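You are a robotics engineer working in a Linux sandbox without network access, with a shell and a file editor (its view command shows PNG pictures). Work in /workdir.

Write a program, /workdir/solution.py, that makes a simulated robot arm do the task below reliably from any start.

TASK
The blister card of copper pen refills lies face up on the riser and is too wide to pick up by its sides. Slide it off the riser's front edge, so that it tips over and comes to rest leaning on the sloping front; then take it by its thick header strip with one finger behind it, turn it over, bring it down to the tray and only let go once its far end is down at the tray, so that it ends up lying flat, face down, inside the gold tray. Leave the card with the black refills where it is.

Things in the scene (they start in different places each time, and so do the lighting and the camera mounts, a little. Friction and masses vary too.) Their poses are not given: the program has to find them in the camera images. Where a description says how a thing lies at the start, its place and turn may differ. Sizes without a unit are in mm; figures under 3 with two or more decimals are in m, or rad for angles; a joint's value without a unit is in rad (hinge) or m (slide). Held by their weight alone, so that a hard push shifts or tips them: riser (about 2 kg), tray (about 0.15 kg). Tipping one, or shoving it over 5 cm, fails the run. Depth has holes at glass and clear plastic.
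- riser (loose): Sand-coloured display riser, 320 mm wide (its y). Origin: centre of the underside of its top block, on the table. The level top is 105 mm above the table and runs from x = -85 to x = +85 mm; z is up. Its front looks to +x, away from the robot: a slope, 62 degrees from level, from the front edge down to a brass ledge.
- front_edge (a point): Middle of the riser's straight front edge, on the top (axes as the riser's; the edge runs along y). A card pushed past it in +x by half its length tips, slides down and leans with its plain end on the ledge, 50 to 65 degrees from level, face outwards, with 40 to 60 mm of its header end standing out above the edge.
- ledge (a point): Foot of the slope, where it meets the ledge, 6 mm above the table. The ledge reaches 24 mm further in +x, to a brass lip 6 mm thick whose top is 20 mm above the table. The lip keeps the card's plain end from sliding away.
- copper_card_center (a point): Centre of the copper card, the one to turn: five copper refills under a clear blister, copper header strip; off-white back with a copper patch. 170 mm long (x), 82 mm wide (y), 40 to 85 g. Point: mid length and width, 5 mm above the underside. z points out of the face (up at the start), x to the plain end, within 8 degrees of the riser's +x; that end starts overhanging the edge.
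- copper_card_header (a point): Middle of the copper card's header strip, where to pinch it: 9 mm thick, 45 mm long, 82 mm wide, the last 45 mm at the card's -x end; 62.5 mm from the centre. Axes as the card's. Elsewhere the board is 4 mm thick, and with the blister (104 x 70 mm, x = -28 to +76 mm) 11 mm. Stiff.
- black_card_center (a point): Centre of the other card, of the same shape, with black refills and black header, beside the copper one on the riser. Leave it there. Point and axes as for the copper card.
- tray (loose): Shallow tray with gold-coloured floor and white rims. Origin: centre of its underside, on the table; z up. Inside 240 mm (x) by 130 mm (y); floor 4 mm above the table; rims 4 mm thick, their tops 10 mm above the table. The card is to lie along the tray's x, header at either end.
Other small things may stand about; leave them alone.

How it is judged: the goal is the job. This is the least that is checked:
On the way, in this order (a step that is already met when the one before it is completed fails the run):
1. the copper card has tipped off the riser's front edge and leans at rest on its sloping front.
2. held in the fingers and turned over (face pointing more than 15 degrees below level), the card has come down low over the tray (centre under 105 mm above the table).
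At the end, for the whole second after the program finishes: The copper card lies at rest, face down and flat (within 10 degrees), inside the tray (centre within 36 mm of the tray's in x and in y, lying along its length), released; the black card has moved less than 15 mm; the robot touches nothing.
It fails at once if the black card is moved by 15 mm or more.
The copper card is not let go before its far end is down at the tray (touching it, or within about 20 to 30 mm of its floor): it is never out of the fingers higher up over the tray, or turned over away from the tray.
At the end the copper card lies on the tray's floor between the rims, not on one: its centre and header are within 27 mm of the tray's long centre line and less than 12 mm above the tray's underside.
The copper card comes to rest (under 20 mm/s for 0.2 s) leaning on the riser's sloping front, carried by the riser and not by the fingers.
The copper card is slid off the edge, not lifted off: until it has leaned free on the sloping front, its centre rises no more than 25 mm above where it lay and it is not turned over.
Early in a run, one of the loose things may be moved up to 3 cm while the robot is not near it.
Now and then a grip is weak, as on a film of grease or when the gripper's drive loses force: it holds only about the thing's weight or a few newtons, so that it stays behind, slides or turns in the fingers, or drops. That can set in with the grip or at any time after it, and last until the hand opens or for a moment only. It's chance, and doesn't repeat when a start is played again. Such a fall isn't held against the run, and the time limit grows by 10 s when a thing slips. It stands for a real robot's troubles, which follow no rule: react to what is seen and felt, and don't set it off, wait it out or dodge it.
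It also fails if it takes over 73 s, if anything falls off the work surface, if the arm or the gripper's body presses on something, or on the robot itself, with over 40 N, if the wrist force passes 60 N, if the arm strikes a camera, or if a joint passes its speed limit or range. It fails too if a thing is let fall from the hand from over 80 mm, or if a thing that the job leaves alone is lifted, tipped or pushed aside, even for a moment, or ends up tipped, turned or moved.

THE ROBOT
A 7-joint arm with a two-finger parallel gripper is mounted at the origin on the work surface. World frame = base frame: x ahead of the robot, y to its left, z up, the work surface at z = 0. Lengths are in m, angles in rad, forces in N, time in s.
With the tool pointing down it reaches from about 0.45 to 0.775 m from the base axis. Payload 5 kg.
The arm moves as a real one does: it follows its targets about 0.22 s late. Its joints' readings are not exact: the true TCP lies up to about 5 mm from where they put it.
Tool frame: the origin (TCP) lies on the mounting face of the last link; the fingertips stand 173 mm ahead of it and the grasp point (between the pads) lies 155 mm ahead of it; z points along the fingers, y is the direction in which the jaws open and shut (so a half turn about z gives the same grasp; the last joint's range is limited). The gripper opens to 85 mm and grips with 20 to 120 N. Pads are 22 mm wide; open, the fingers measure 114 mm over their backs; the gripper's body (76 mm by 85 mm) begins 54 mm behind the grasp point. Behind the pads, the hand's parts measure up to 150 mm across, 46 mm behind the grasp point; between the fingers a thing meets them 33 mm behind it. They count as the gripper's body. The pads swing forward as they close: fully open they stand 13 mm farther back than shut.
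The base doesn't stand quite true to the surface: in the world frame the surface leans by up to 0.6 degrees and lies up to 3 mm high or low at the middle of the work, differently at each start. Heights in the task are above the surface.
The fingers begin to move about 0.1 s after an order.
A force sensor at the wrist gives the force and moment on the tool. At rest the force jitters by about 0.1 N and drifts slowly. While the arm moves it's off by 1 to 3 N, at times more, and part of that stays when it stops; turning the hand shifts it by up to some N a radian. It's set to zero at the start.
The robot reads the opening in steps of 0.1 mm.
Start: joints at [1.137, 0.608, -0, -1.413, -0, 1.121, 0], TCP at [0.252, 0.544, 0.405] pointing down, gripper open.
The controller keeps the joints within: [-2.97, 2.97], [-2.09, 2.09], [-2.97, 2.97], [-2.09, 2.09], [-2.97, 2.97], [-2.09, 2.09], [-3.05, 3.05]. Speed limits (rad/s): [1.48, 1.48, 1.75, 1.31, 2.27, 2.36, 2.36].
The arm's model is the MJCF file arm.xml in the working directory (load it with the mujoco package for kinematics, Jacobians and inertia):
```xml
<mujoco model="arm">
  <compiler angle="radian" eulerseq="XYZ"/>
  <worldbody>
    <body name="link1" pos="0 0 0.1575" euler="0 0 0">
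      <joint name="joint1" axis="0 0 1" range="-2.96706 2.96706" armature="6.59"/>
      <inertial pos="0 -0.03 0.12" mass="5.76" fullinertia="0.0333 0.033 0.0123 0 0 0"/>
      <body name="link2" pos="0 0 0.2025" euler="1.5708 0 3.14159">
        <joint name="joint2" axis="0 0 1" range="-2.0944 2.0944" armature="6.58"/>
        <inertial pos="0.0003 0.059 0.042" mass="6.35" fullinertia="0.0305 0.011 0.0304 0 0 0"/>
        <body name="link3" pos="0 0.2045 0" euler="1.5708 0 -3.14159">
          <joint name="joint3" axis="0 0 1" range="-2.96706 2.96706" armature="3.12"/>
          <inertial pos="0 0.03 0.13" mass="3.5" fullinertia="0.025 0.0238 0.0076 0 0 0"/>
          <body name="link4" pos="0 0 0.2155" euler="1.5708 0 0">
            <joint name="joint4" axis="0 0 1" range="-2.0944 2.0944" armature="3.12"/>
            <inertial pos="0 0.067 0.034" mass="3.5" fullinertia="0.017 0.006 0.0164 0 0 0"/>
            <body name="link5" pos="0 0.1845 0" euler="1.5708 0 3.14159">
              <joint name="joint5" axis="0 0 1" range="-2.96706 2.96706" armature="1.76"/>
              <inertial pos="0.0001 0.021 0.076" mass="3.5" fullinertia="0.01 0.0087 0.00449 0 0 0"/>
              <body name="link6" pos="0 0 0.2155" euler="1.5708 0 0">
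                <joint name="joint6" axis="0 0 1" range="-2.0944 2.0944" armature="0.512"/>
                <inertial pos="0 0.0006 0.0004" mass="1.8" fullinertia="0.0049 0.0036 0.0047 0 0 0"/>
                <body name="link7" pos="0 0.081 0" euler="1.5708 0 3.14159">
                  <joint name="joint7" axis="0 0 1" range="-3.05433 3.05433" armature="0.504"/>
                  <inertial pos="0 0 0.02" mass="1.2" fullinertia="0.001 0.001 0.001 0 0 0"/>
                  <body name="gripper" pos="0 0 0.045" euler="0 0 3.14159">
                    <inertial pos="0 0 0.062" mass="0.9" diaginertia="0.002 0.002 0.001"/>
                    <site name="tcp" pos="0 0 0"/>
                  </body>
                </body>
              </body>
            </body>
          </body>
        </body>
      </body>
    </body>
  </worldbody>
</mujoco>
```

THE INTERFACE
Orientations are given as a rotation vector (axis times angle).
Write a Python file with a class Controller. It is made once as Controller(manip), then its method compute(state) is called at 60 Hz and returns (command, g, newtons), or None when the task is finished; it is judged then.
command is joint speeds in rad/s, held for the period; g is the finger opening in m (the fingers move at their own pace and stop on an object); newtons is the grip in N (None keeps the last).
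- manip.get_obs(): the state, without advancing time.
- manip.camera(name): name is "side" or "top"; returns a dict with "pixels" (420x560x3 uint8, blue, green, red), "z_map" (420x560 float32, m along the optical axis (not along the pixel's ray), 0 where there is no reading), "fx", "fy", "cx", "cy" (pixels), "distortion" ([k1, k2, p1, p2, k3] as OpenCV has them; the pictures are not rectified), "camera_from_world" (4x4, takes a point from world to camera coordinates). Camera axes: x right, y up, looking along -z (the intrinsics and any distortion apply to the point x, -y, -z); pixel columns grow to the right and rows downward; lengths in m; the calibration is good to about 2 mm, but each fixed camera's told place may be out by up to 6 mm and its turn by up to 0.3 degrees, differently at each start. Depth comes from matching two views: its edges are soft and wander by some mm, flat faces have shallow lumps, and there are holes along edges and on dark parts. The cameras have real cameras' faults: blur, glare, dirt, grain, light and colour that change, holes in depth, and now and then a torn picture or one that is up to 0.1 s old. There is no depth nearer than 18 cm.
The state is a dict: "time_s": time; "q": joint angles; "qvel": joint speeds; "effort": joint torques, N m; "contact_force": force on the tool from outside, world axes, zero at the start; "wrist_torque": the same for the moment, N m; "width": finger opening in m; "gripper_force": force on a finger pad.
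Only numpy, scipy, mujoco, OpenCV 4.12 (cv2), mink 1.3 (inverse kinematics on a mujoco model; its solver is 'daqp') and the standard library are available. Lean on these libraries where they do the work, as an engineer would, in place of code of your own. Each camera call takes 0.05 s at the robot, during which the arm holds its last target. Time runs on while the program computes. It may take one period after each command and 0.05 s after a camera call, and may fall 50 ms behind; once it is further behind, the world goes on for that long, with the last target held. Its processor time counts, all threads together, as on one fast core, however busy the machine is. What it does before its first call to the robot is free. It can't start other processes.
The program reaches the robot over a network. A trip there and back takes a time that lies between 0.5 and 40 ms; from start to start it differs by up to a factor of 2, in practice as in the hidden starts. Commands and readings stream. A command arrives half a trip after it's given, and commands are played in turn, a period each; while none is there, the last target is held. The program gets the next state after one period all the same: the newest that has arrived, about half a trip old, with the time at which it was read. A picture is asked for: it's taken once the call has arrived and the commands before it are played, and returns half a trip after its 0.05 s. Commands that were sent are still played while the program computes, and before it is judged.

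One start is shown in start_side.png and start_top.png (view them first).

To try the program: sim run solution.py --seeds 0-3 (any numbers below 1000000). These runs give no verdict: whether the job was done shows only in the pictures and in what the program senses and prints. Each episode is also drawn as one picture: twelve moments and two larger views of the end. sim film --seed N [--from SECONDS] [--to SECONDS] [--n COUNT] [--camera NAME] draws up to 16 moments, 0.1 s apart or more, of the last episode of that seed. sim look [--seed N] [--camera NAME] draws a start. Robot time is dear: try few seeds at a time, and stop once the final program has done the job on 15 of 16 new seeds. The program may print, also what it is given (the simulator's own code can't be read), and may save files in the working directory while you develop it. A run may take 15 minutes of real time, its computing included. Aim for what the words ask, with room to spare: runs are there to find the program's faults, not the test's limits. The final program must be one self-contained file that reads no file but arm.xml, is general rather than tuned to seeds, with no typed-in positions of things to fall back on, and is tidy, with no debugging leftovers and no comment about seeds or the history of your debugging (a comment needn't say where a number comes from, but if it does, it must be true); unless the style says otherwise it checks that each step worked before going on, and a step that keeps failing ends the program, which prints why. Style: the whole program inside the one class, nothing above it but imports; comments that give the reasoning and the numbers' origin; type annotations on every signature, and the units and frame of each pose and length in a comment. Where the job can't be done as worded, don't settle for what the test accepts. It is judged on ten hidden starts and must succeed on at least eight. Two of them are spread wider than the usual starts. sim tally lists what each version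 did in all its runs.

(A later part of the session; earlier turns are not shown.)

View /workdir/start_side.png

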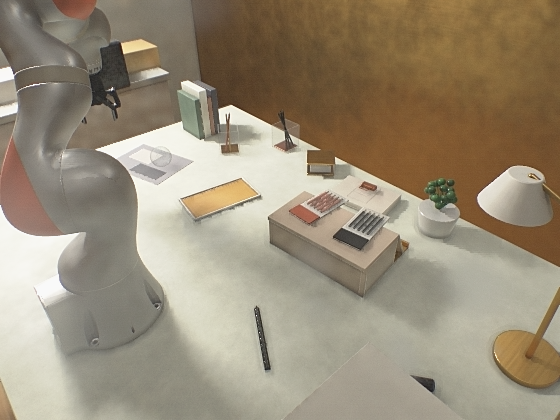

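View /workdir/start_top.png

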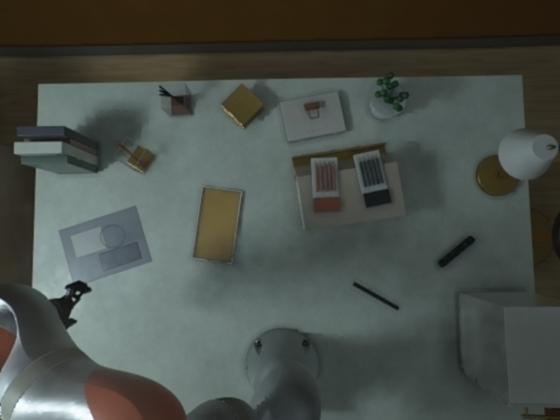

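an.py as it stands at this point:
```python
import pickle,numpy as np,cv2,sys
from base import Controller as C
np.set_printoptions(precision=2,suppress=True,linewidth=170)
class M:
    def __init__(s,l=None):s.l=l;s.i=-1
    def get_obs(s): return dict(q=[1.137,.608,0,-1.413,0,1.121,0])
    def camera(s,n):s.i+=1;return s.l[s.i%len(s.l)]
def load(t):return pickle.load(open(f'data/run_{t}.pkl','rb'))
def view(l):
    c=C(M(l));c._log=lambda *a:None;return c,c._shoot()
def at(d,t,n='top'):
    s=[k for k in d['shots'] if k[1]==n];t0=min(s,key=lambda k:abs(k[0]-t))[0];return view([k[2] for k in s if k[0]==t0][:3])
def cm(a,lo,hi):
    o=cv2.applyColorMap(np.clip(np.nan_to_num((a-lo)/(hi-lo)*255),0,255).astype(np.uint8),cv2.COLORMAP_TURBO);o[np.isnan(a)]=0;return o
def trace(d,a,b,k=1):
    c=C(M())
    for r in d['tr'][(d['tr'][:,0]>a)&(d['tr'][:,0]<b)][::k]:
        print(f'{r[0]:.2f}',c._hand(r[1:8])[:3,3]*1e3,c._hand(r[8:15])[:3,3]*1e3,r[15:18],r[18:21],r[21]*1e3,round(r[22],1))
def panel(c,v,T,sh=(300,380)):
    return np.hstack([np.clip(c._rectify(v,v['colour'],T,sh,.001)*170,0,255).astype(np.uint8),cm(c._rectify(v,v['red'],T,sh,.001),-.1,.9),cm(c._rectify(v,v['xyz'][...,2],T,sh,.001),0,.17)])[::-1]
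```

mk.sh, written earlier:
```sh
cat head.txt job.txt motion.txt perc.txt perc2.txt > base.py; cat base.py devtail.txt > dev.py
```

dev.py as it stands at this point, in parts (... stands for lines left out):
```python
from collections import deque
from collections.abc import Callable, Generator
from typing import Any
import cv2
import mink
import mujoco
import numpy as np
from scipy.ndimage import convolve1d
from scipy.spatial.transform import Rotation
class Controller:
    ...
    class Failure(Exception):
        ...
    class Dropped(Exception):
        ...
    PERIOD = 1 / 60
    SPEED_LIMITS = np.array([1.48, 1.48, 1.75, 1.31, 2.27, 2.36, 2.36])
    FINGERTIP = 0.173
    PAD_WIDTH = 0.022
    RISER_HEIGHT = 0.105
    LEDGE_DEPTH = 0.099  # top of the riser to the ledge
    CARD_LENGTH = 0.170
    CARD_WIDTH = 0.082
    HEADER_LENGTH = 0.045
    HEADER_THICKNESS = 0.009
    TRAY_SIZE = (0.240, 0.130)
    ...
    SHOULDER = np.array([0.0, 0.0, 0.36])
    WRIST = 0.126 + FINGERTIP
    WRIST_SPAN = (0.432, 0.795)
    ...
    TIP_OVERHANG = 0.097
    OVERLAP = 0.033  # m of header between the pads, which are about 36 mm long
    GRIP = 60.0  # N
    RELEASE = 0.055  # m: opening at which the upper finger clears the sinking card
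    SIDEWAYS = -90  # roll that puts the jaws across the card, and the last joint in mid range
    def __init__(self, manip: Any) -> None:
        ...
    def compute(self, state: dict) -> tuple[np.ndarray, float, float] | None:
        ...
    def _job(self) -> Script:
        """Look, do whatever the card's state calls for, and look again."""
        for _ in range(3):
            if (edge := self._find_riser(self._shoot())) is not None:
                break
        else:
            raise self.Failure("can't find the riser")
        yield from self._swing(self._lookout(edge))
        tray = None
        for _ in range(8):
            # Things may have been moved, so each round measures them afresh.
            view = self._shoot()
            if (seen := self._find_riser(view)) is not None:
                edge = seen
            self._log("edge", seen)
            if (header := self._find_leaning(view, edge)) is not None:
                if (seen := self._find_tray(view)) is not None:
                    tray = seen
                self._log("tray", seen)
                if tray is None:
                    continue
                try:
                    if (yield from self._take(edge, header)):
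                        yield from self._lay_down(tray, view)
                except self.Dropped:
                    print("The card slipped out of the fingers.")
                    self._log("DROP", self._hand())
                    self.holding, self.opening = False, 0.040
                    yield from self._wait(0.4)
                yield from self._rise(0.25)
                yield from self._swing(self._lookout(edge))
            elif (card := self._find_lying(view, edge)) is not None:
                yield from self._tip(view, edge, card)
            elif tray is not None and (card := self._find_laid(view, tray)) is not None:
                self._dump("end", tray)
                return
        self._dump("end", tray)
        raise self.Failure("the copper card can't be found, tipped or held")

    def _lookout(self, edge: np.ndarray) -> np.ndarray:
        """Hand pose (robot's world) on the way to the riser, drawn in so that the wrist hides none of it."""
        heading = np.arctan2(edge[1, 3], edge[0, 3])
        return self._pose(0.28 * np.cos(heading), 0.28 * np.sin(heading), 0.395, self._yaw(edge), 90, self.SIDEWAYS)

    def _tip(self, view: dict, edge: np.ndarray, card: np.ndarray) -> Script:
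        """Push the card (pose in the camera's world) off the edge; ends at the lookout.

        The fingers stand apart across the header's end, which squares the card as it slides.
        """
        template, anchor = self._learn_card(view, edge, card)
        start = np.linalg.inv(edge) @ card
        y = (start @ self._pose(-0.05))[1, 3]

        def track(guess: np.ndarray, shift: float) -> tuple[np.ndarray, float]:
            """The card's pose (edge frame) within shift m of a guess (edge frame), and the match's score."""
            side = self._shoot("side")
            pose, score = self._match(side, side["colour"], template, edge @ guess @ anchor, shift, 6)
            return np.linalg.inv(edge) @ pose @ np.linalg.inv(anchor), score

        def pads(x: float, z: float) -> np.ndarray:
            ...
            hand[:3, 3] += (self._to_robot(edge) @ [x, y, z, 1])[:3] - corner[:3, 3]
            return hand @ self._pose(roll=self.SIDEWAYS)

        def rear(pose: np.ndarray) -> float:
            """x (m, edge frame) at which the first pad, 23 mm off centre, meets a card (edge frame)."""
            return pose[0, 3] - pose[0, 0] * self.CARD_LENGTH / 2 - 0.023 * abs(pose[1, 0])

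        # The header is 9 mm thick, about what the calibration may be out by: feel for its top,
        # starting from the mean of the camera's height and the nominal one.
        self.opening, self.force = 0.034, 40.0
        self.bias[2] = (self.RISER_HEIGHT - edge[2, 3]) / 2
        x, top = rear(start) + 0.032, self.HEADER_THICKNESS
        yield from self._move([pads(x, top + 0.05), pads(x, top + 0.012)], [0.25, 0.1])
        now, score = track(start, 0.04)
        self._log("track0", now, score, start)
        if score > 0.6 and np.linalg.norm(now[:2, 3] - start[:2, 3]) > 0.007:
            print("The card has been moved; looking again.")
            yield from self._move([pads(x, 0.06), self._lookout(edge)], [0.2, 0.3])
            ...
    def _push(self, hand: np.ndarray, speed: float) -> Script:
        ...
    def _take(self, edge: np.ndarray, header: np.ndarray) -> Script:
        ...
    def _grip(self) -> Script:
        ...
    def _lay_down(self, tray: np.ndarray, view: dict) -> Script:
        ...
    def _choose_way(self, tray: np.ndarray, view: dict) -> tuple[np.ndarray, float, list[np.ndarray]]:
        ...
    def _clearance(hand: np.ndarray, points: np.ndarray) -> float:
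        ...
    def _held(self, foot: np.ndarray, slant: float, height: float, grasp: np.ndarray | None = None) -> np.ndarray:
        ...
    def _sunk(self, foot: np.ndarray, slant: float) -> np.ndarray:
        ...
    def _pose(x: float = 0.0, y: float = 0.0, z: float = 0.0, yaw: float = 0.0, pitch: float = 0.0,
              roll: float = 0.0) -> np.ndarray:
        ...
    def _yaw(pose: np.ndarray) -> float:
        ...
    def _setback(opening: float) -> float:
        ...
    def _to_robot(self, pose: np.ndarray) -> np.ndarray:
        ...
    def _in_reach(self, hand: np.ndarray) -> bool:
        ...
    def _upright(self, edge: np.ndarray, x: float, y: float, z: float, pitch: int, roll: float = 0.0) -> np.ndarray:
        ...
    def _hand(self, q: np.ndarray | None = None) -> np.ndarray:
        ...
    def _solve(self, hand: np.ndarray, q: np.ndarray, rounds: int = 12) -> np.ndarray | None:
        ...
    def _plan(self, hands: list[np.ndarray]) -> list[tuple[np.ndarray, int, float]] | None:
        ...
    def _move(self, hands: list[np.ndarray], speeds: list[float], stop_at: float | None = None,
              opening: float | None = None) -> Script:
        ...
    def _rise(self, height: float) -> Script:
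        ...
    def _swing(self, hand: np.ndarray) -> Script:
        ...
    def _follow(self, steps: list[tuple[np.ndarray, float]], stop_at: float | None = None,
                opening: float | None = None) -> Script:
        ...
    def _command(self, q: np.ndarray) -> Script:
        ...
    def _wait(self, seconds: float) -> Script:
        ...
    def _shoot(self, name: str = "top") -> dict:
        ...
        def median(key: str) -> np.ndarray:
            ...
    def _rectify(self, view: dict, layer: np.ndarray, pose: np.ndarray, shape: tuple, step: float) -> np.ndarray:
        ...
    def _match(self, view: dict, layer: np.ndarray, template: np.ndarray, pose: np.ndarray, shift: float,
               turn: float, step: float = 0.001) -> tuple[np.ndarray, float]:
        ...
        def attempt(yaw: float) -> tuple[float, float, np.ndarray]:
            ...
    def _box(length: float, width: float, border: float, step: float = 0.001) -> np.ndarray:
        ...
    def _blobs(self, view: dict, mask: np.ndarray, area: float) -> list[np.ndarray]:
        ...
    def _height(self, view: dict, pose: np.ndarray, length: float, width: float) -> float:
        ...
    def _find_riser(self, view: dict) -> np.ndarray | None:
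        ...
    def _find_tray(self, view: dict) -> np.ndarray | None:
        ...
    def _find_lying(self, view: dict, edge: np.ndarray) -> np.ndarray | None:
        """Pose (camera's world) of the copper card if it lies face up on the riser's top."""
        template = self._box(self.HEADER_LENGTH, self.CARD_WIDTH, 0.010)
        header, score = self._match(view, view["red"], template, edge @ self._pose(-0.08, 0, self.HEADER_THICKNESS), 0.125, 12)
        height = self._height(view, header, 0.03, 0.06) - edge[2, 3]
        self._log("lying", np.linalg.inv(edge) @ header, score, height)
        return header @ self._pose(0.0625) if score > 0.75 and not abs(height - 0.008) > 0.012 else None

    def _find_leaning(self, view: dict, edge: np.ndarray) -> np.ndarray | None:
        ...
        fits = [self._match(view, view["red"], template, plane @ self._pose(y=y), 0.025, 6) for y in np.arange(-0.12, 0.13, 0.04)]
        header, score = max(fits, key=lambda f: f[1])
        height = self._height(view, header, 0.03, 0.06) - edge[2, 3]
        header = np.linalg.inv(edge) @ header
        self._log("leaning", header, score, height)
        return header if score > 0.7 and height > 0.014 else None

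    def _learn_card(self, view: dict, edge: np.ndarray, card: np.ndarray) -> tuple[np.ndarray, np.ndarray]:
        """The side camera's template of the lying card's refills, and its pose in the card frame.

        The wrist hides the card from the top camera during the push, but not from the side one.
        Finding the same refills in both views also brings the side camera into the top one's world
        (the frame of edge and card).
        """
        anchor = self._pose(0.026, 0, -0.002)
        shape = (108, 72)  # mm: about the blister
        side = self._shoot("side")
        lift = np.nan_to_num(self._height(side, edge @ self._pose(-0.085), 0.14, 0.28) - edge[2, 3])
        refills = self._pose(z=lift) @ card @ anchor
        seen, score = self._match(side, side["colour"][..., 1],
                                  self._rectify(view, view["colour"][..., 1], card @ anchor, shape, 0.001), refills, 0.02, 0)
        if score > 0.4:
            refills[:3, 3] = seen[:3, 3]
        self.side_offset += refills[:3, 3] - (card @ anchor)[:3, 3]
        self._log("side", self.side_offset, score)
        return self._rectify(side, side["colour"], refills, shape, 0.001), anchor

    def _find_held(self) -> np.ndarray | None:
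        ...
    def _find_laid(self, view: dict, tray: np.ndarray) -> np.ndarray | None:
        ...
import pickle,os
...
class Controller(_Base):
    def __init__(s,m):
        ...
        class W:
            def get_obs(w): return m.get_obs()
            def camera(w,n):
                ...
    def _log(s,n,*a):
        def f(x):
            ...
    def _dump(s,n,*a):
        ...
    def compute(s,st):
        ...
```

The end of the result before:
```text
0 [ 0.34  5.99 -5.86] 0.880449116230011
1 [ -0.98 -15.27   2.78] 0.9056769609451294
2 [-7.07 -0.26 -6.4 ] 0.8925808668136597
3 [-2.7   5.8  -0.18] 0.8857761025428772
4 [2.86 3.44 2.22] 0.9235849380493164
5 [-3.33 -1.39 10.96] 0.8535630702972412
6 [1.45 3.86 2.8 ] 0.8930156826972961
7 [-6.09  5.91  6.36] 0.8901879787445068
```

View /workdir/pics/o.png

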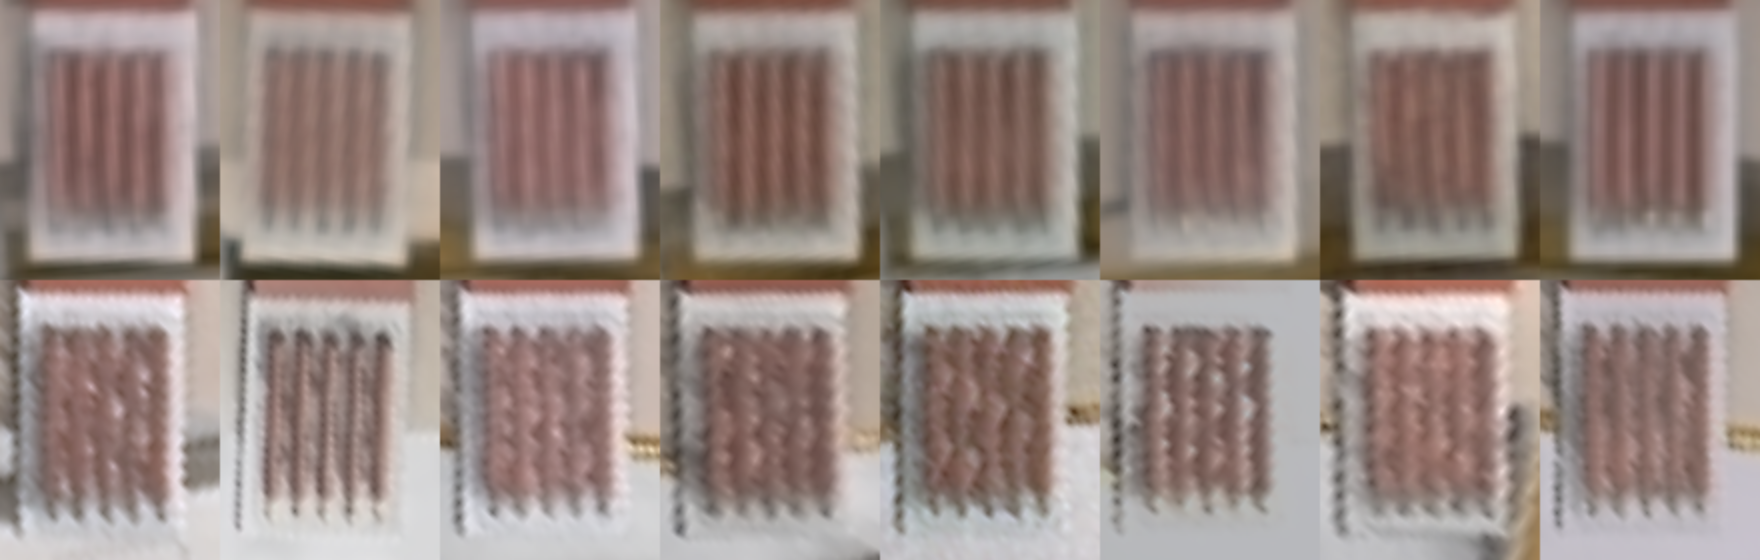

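```bash
cd /workdir; cat > ed.py <<'E'
def sub(f,*prs):
    s=open(f).read()
    for a,b in prs:
        assert a in s,(f,a)
        s=s.replace(a,b)
    open(f,'w').write(s)
E
python - <<'E'
from ed import sub
sub('job.txt',("            view = self._shoot()\n            if (seen","            side, view = self._shoot(\"side\"), self._shoot()\n            if (seen"),
("self._tip(view, edge, card)","self._tip(edge, card, *self._learn_card(view, side, edge, card))"),
("def _tip(self, view: dict, edge: np.ndarray, card: np.ndarray)","def _tip(self, edge: np.ndarray, card: np.ndarray, template: np.ndarray, anchor: np.ndarray)"),
("        template, anchor = self._learn_card(view, edge, card)\n",""),
("        self.bias[2] = (self.RISER_HEIGHT - edge[2, 3]) / 2\n","        self.bias = np.append(self.side_offset[:2] / 2, 0.75 * (self.RISER_HEIGHT - edge[2, 3]))\n"),
("""feel for its top,
        # starting from the mean of the camera's height and the nominal one.""","""feel for its top.
        # Until then the best guess lies midway between the cameras, and near the nominal height."""))
sub('perc2.txt',("def _learn_card(self, view: dict, edge","def _learn_card(self, view: dict, side: dict, edge"),('        side = self._shoot("side")\n        lift','        lift'),
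("""        self._log("lying", np.linalg.inv(edge) @ header, score, height)
        return header @ self._pose(0.0625) if score > 0.75 and not abs(height - 0.008) > 0.012 else None""",
"""        red = self._rectify(view, view["red"], header, (30, 60), 0.001).mean()  # copper: about 0.6, sand: 0.1
        self._log("lying", np.linalg.inv(edge) @ header, score, height, red)
        return header @ self._pose(0.0625) if score > 0.7 and red > 0.3 and not abs(height - 0.008) > 0.012 else None"""))
E
sh mk.sh; sim run dev.py --seeds 10-17 | grep -v "drawn" | awk '!/leaning.* 0\.[2345][0-9]* /'
```

```text
seed 10: ran (47.97 s, 0.51 s of it while the program computed)
  peaks (forces smoothed over 0.04 s; joint_speed as a share of its limit): {'wrist_N': 10.77, 'joint_speed': 0.6}
  printed:
    tag ce538c
    2.6 edge [638.7, -119.0, 109.4, -6.0]
    2.6 lying [-102.6, -74.3, 9.0, 5.0] 0.8918 0.0085 0.49380001425743103
    2.6 side [-0.0079, 0.0031, 0.0032] 0.8919
    5.7 track0 [-35.2, -96.1, 9.0, 6.5] 0.48 [-40.4, -68.8, 9.0, 5.0]
    8.6 dz 0.0023
    14.7 track1 [-17.0, -71.3, 9.0, 0.5] 0.5932
    14.7 bias [-0.004, 0.0016, -0.0009]
    18.3 track2 [1.0, -76.5, 9.0, -7.5] 0.1326
    21.1 edge [638.4, -119.0, 109.6, -6.0]
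    21.1 leaning [-9.3, -75.0, 30.8, -1.8] 0.8597 0.0272
    21.1 tray [516.7, 160.2, 11.5, -14.4]
    29.5 grip 0.0086 58.2808
    31.6 room 0.0404
    31.6 way [430.5, 182.9, 10.6, 165.6] 40
    34.8 held side [60.3, 8.9, -0.0, -2.0] 0.8898
    34.8 held top [74.1, -1.1, -0.0, 5.5] 0.7651
    38.6 touch -0.0025
    46.2 edge [638.3, -119.4, 109.6, -6.1]
    46.2 lying [39.7, -20.1, 9.0, -1.0] 0.6521 -0.0985 0.23080000281333923
    46.2 laid [-14.0, -4.0, 11.0, -0.0] 0.8493
seed 11: ran (41.25 s, 0.34 s of it while the program computed)
  peaks (forces smoothed over 0.04 s; joint_speed as a share of its limit): {'wrist_N': 12.22, 'joint_speed': 0.6}
  printed:
    tag c1d35c
    2.5 edge [559.2, -79.6, 99.2, -7.8]
    2.5 lying [-109.3, 82.2, 9.0, -5.5] 0.8863 0.0089 0.3970000147819519
    2.5 side [0.0072, 0.0045, 0.0075] 0.8464
    5.5 track0 [-47.1, 75.7, 9.0, -4.5] 0.855 [-47.0, 76.2, 9.0, -5.5]
    8.6 dz 0.0009
    14.9 track1 [-19.0, 83.2, 9.0, -0.7] 0.89
    14.9 bias [0.0098, 0.0014, 0.0053]
    18.8 track2 [2.2, 79.4, 9.0, 7.5] -0.074
    21.4 edge [559.3, -80.7, 99.3, -7.9]
    21.4 leaning [-8.8, 89.0, 30.1, 0.9] 0.8596 0.0287
    21.4 tray [513.1, 323.3, -3.5, 6.7]
    29.8 grip 0.0082 58.4383
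    31.8 room 0.159
    31.8 way [607.4, 334.6, 1.9, 6.7] 50
    35.6 held side [-2.8, -41.1, 0.0, -6.0] 0.5467
    35.6 held top [56.2, -7.0, 0.0, 2.0] 0.9319
    39.3 touch -0.0005
    Stopped at 40.0 s: the arm can't follow the path
seed 12: ran (48.02 s, 0.51 s of it while the program computed)
  peaks (forces smoothed over 0.04 s; joint_speed as a share of its limit): {'wrist_N': 12.78, 'joint_speed': 0.6}
  printed:
    tag 2a8f37
    2.6 edge [601.4, -150.2, 106.8, -6.2]
    2.6 lying [-91.5, -61.1, 9.0, -6.0] 0.9014 0.0101 0.5353999733924866
    2.6 side [-0.0037, 0.0069, 0.0006] 0.7962
    5.8 track0 [-29.3, -67.7, 9.0, -6.0] 0.5157 [-29.3, -67.7, 9.0, -6.0]
    8.2 dz 0.0045
    13.9 track1 [-16.4, -66.3, 9.0, -5.0] 0.5883
    13.9 bias [-0.0019, 0.0034, 0.0031]
    17.5 track2 [21.6, -57.0, 9.0, 2.5] -0.0395
    20.2 edge [601.6, -149.9, 106.8, -5.8]
    20.2 leaning [-11.3, -62.1, 33.9, 1.8] 0.8713 0.0296
    20.2 tray [413.6, 308.1, 4.6, -1.2]
    28.6 grip 0.0087 58.292
    30.7 room 0.1132
    30.7 way [326.7, 313.3, 7.7, 178.8] 35
    34.5 held side [60.2, 5.3, -0.0, -3.0] 0.9136
    34.5 held top [1.8, 1.6, -0.0, 3.0] 0.5461
    38.7 touch None
    46.3 edge [601.8, -148.6, 106.7, -5.4]
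    46.3 lying [41.4, -92.1, 9.0, -1.0] 0.6024 -0.0952 0.2587999999523163
    46.3 laid [-4.1, -7.9, 11.0, -1.0] 0.8243
seed 13: ran (48.02 s, 0.48 s of it while the program computed)
  peaks (forces smoothed over 0.04 s; joint_speed as a share of its limit): {'wrist_N': 9.14, 'joint_speed': 0.6}
  printed:
    tag dc4b64
    2.5 edge [629.4, -77.3, 107.5, -4.0]
    2.5 lying [-90.2, -58.2, 9.0, -7.0] 0.8883 0.0089 0.5044999718666077
    2.5 side [-0.0099, -0.0029, -0.0021] 0.9192
    5.6 track0 [-28.1, -65.8, 9.0, -7.0] 0.5933 [-28.1, -65.8, 9.0, -7.0]
    8.6 dz 0.0018
    14.2 track1 [-14.5, -64.5, 9.0, -6.0] 0.6364
    14.2 bias [-0.0015, -0.0017, -0.0001]
    18.1 track2 [21.8, -74.2, 9.0, -1.0] -0.0428
    20.8 edge [629.2, -77.6, 107.9, -4.2]
    20.8 leaning [-9.1, -65.0, 30.5, 1.8] 0.867 0.0313
    20.8 tray [529.4, 342.4, 7.5, 1.0]
    29.2 grip 0.0081 58.4883
    31.2 room 0.1905
    31.2 way [612.9, 342.1, 7.5, 1.0] 40
    35.2 held side [-1.3, -1.1, -0.0, -31.5] 0.4613
    35.2 held top [62.0, -6.0, 0.0, -0.0] 0.9454
    39.2 touch -0.0057
    46.2 edge [629.9, -77.2, 107.7, -4.2]
    46.2 lying [40.7, -96.9, 9.0, 1.0] 0.6565 -0.0973 0.1850000023841858
    46.2 laid [4.0, -2.0, 11.0, -0.5] 0.8281
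seed 14: ran (39.73 s, 0.31 s of it while the program computed)
  peaks (forces smoothed over 0.04 s; joint_speed as a share of its limit): {'wrist_N': 12.41, 'joint_speed': 0.6}
  printed:
    tag f9d2e7
    2.9 edge [519.6, -241.8, 104.6, 6.6]
    2.9 lying [-97.0, 67.3, 9.0, 2.5] 0.8897 0.0084 0.5141000151634216
    2.9 side [-0.001, -0.0062, 0.0014] 0.9017
    5.7 track0 [-36.2, 82.8, 9.0, 3.0] 0.5341 [-34.5, 70.1, 9.0, 2.5]
    8.5 dz 0.0029
    14.3 track1 [-7.0, 66.0, 9.0, 1.2] 0.5822
    14.3 bias [-0.0005, -0.0031, 0.0032]
    17.9 track2 [1.3, 69.2, 9.0, 7.5] 0.1882
    20.5 edge [519.4, -242.9, 104.5, 6.0]
    20.5 leaning [-9.9, 70.0, 31.8, -0.9] 0.8284 0.0366
    20.5 tray [604.8, 173.5, 2.0, -10.9]
    28.6 grip 0.0081 64.8278
    30.6 room 0.2053
    30.6 way [687.7, 154.4, 5.2, -10.9] 45
    34.2 held side [-11.9, -1.0, 0.0, -30.5] 0.2572
    34.2 held top [46.1, -6.3, 0.0, 0.5] 0.9604
    37.8 touch 0.0033
    Stopped at 38.4 s: the arm can't follow the path
seed 15: ran (48.54 s, 0.43 s of it while the program computed)
  peaks (forces smoothed over 0.04 s; joint_speed as a share of its limit): {'wrist_N': 10.1, 'joint_speed': 0.6}
  printed:
    tag 37f02d
    2.7 edge [554.2, -154.2, 100.5, -8.0]
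    2.7 lying [-98.6, 69.7, 9.0, -2.0] 0.8938 0.0096 0.5027999877929688
    2.7 side [0.0018, -0.0013, -0.0027] 0.8284
    5.6 track0 [-36.1, 67.5, 9.0, -2.0] 0.9315 [-36.1, 67.5, 9.0, -2.0]
    8.8 dz 0.0006
    14.6 track1 [-17.0, 71.8, 9.0, -0.0] 0.8812
    14.6 bias [0.0049, -0.0012, 0.004]
    18.5 track2 [3.0, 81.5, 9.0, -7.5] -0.116
    21.1 edge [555.0, -153.6, 100.3, -7.7]
    21.1 leaning [-9.3, 70.0, 30.8, 0.9] 0.8727 0.0289
    21.1 tray [564.4, 327.1, 3.8, -4.6]
    29.3 grip 0.0081 58.6763
    31.4 room 0.2253
    31.4 way [654.0, 319.1, 7.8, -4.6] 35
    35.4 held side [58.9, -23.6, 0.0, 7.5] 0.7193
    35.4 held top [60.1, -8.4, 0.0, 1.0] 0.9561
    39.4 touch -0.006
    46.8 edge [554.6, -153.9, 100.7, -7.9]
    46.8 lying [-144.0, -114.3, 9.0, 2.0] 0.6717 -0.0011 0.08340000361204147
    46.8 laid [2.0, -2.0, 11.0, 0.5] 0.8292
seed 16: ran (48.54 s, 0.43 s of it while the program computed)
  peaks (forces smoothed over 0.04 s; joint_speed as a share of its limit): {'wrist_N': 11.19, 'joint_speed': 0.6}
  printed:
    tag ac1fe3
    2.9 edge [558.0, -280.6, 111.2, -2.6]
    2.9 lying [-112.3, -75.8, 9.0, 6.0] 0.9007 0.0084 0.5152000188827515
    2.9 side [0.0058, 0.0033, -0.0021] 0.8952
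    6.1 track0 [-52.3, -64.3, 9.0, 1.5] 0.3915 [-50.1, -69.3, 9.0, 6.0]
    8.3 dz 0.0055
    14.7 track1 [-9.9, -77.1, 9.0, 2.5] 0.4423
    14.7 bias [0.0029, 0.0016, 0.0008]
    18.3 track2 [1.0, -82.3, 9.0, -7.5] 0.0411
    21.2 edge [558.8, -281.3, 111.1, -2.7]
    21.2 leaning [-9.9, -76.0, 31.8, 0.9] 0.8806 0.0285
    21.2 tray [589.9, 260.0, 5.9, 6.6]
    29.6 grip 0.0082 58.4622
    31.7 room 0.2106
    31.7 way [677.3, 271.4, 6.7, 6.6] 45
    35.7 held side [-10.9, -13.6, -0.0, -23.0] 0.4717
    35.7 held top [56.0, -0.3, -0.0, 0.5] 0.9291
    39.4 touch -0.0001
    46.8 edge [558.3, -281.4, 111.4, -2.3]
    46.8 lying [44.3, -84.1, 9.0, -0.5] 0.608 -0.0967 0.2176000028848648
    46.8 laid [22.0, 0.0, 11.0, -0.0] 0.8244
seed 17: ran (40.73 s, 0.32 s of it while the program computed)
  peaks (forces smoothed over 0.04 s; joint_speed as a share of its limit): {'wrist_N': 10.06, 'joint_speed': 0.6}
  printed:
    tag 2210c6
    2.7 edge [623.9, -198.3, 101.8, -2.2]
    2.7 lying [-107.8, 67.3, 9.0, 1.5] 0.8912 0.0101 0.5192000269889832
    2.7 side [-0.0001, -0.007, 0.0074] 0.8814
    5.8 track0 [-44.0, 49.4, 9.0, 7.0] 0.4688 [-45.3, 68.9, 9.0, 1.5]
    8.4 dz 0.0036
    14.6 track1 [-23.0, 49.9, 9.0, 3.3] 0.4319
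    14.6 bias [-0.0, -0.0035, 0.006]
    18.2 track2 [2.2, 46.2, 9.0, 7.5] 0.0707
    20.9 edge [624.7, -198.4, 101.4, -2.1]
    20.9 leaning [-9.2, 67.0, 30.7, -6.4] 0.8032 0.0414
    20.9 tray [574.8, 163.6, 4.9, 2.7]
    29.4 grip 0.0081 64.2434
    31.4 room 0.0995
    31.4 way [489.9, 156.1, 10.8, -177.3] 50
    34.3 held side [56.6, 10.0, -0.0, -4.0] 0.877
    34.3 held top [20.4, 62.8, 0.0, -10.5] 0.51
    38.8 touch -0.0078
    Stopped at 39.4 s: the arm can't follow the path
8 run
```

```bash
cd /workdir; python - <<'E'
from an import *
rows=[]
for t in('ce538c','2a8f37','f9d2e7','ac1fe3','2210c6'):
    d=load(t);r=[]
    for tt,n,k in [s for s in d['shots'] if s[1]=='side'][:4]:
        r.append(cv2.resize(k['pixels'][130:290,240:440],None,fx=2.3,fy=2.3,interpolation=cv2.INTER_CUBIC))
    rows.append(np.hstack(r))
cv2.imwrite('pics/o.png',np.vstack(rows))
for t in('c1d35c','f9d2e7','2210c6'):
    d=load(t);print(d['tr'][-1,1:8],[e[1] for e in d['ev']])
E
```

View /workdir/pics/o.png

```text
[ 1.26  0.77 -0.68 -2.03 -0.3  -0.11 -0.53] ['hover', 'sunk']
[ 1.15  0.94 -0.84 -2.01 -0.29 -0.16 -0.34] ['hover', 'sunk']
[ 0.15  1.31  0.1  -0.59  0.08  1.92  1.75] ['hover', 'sunk']
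```

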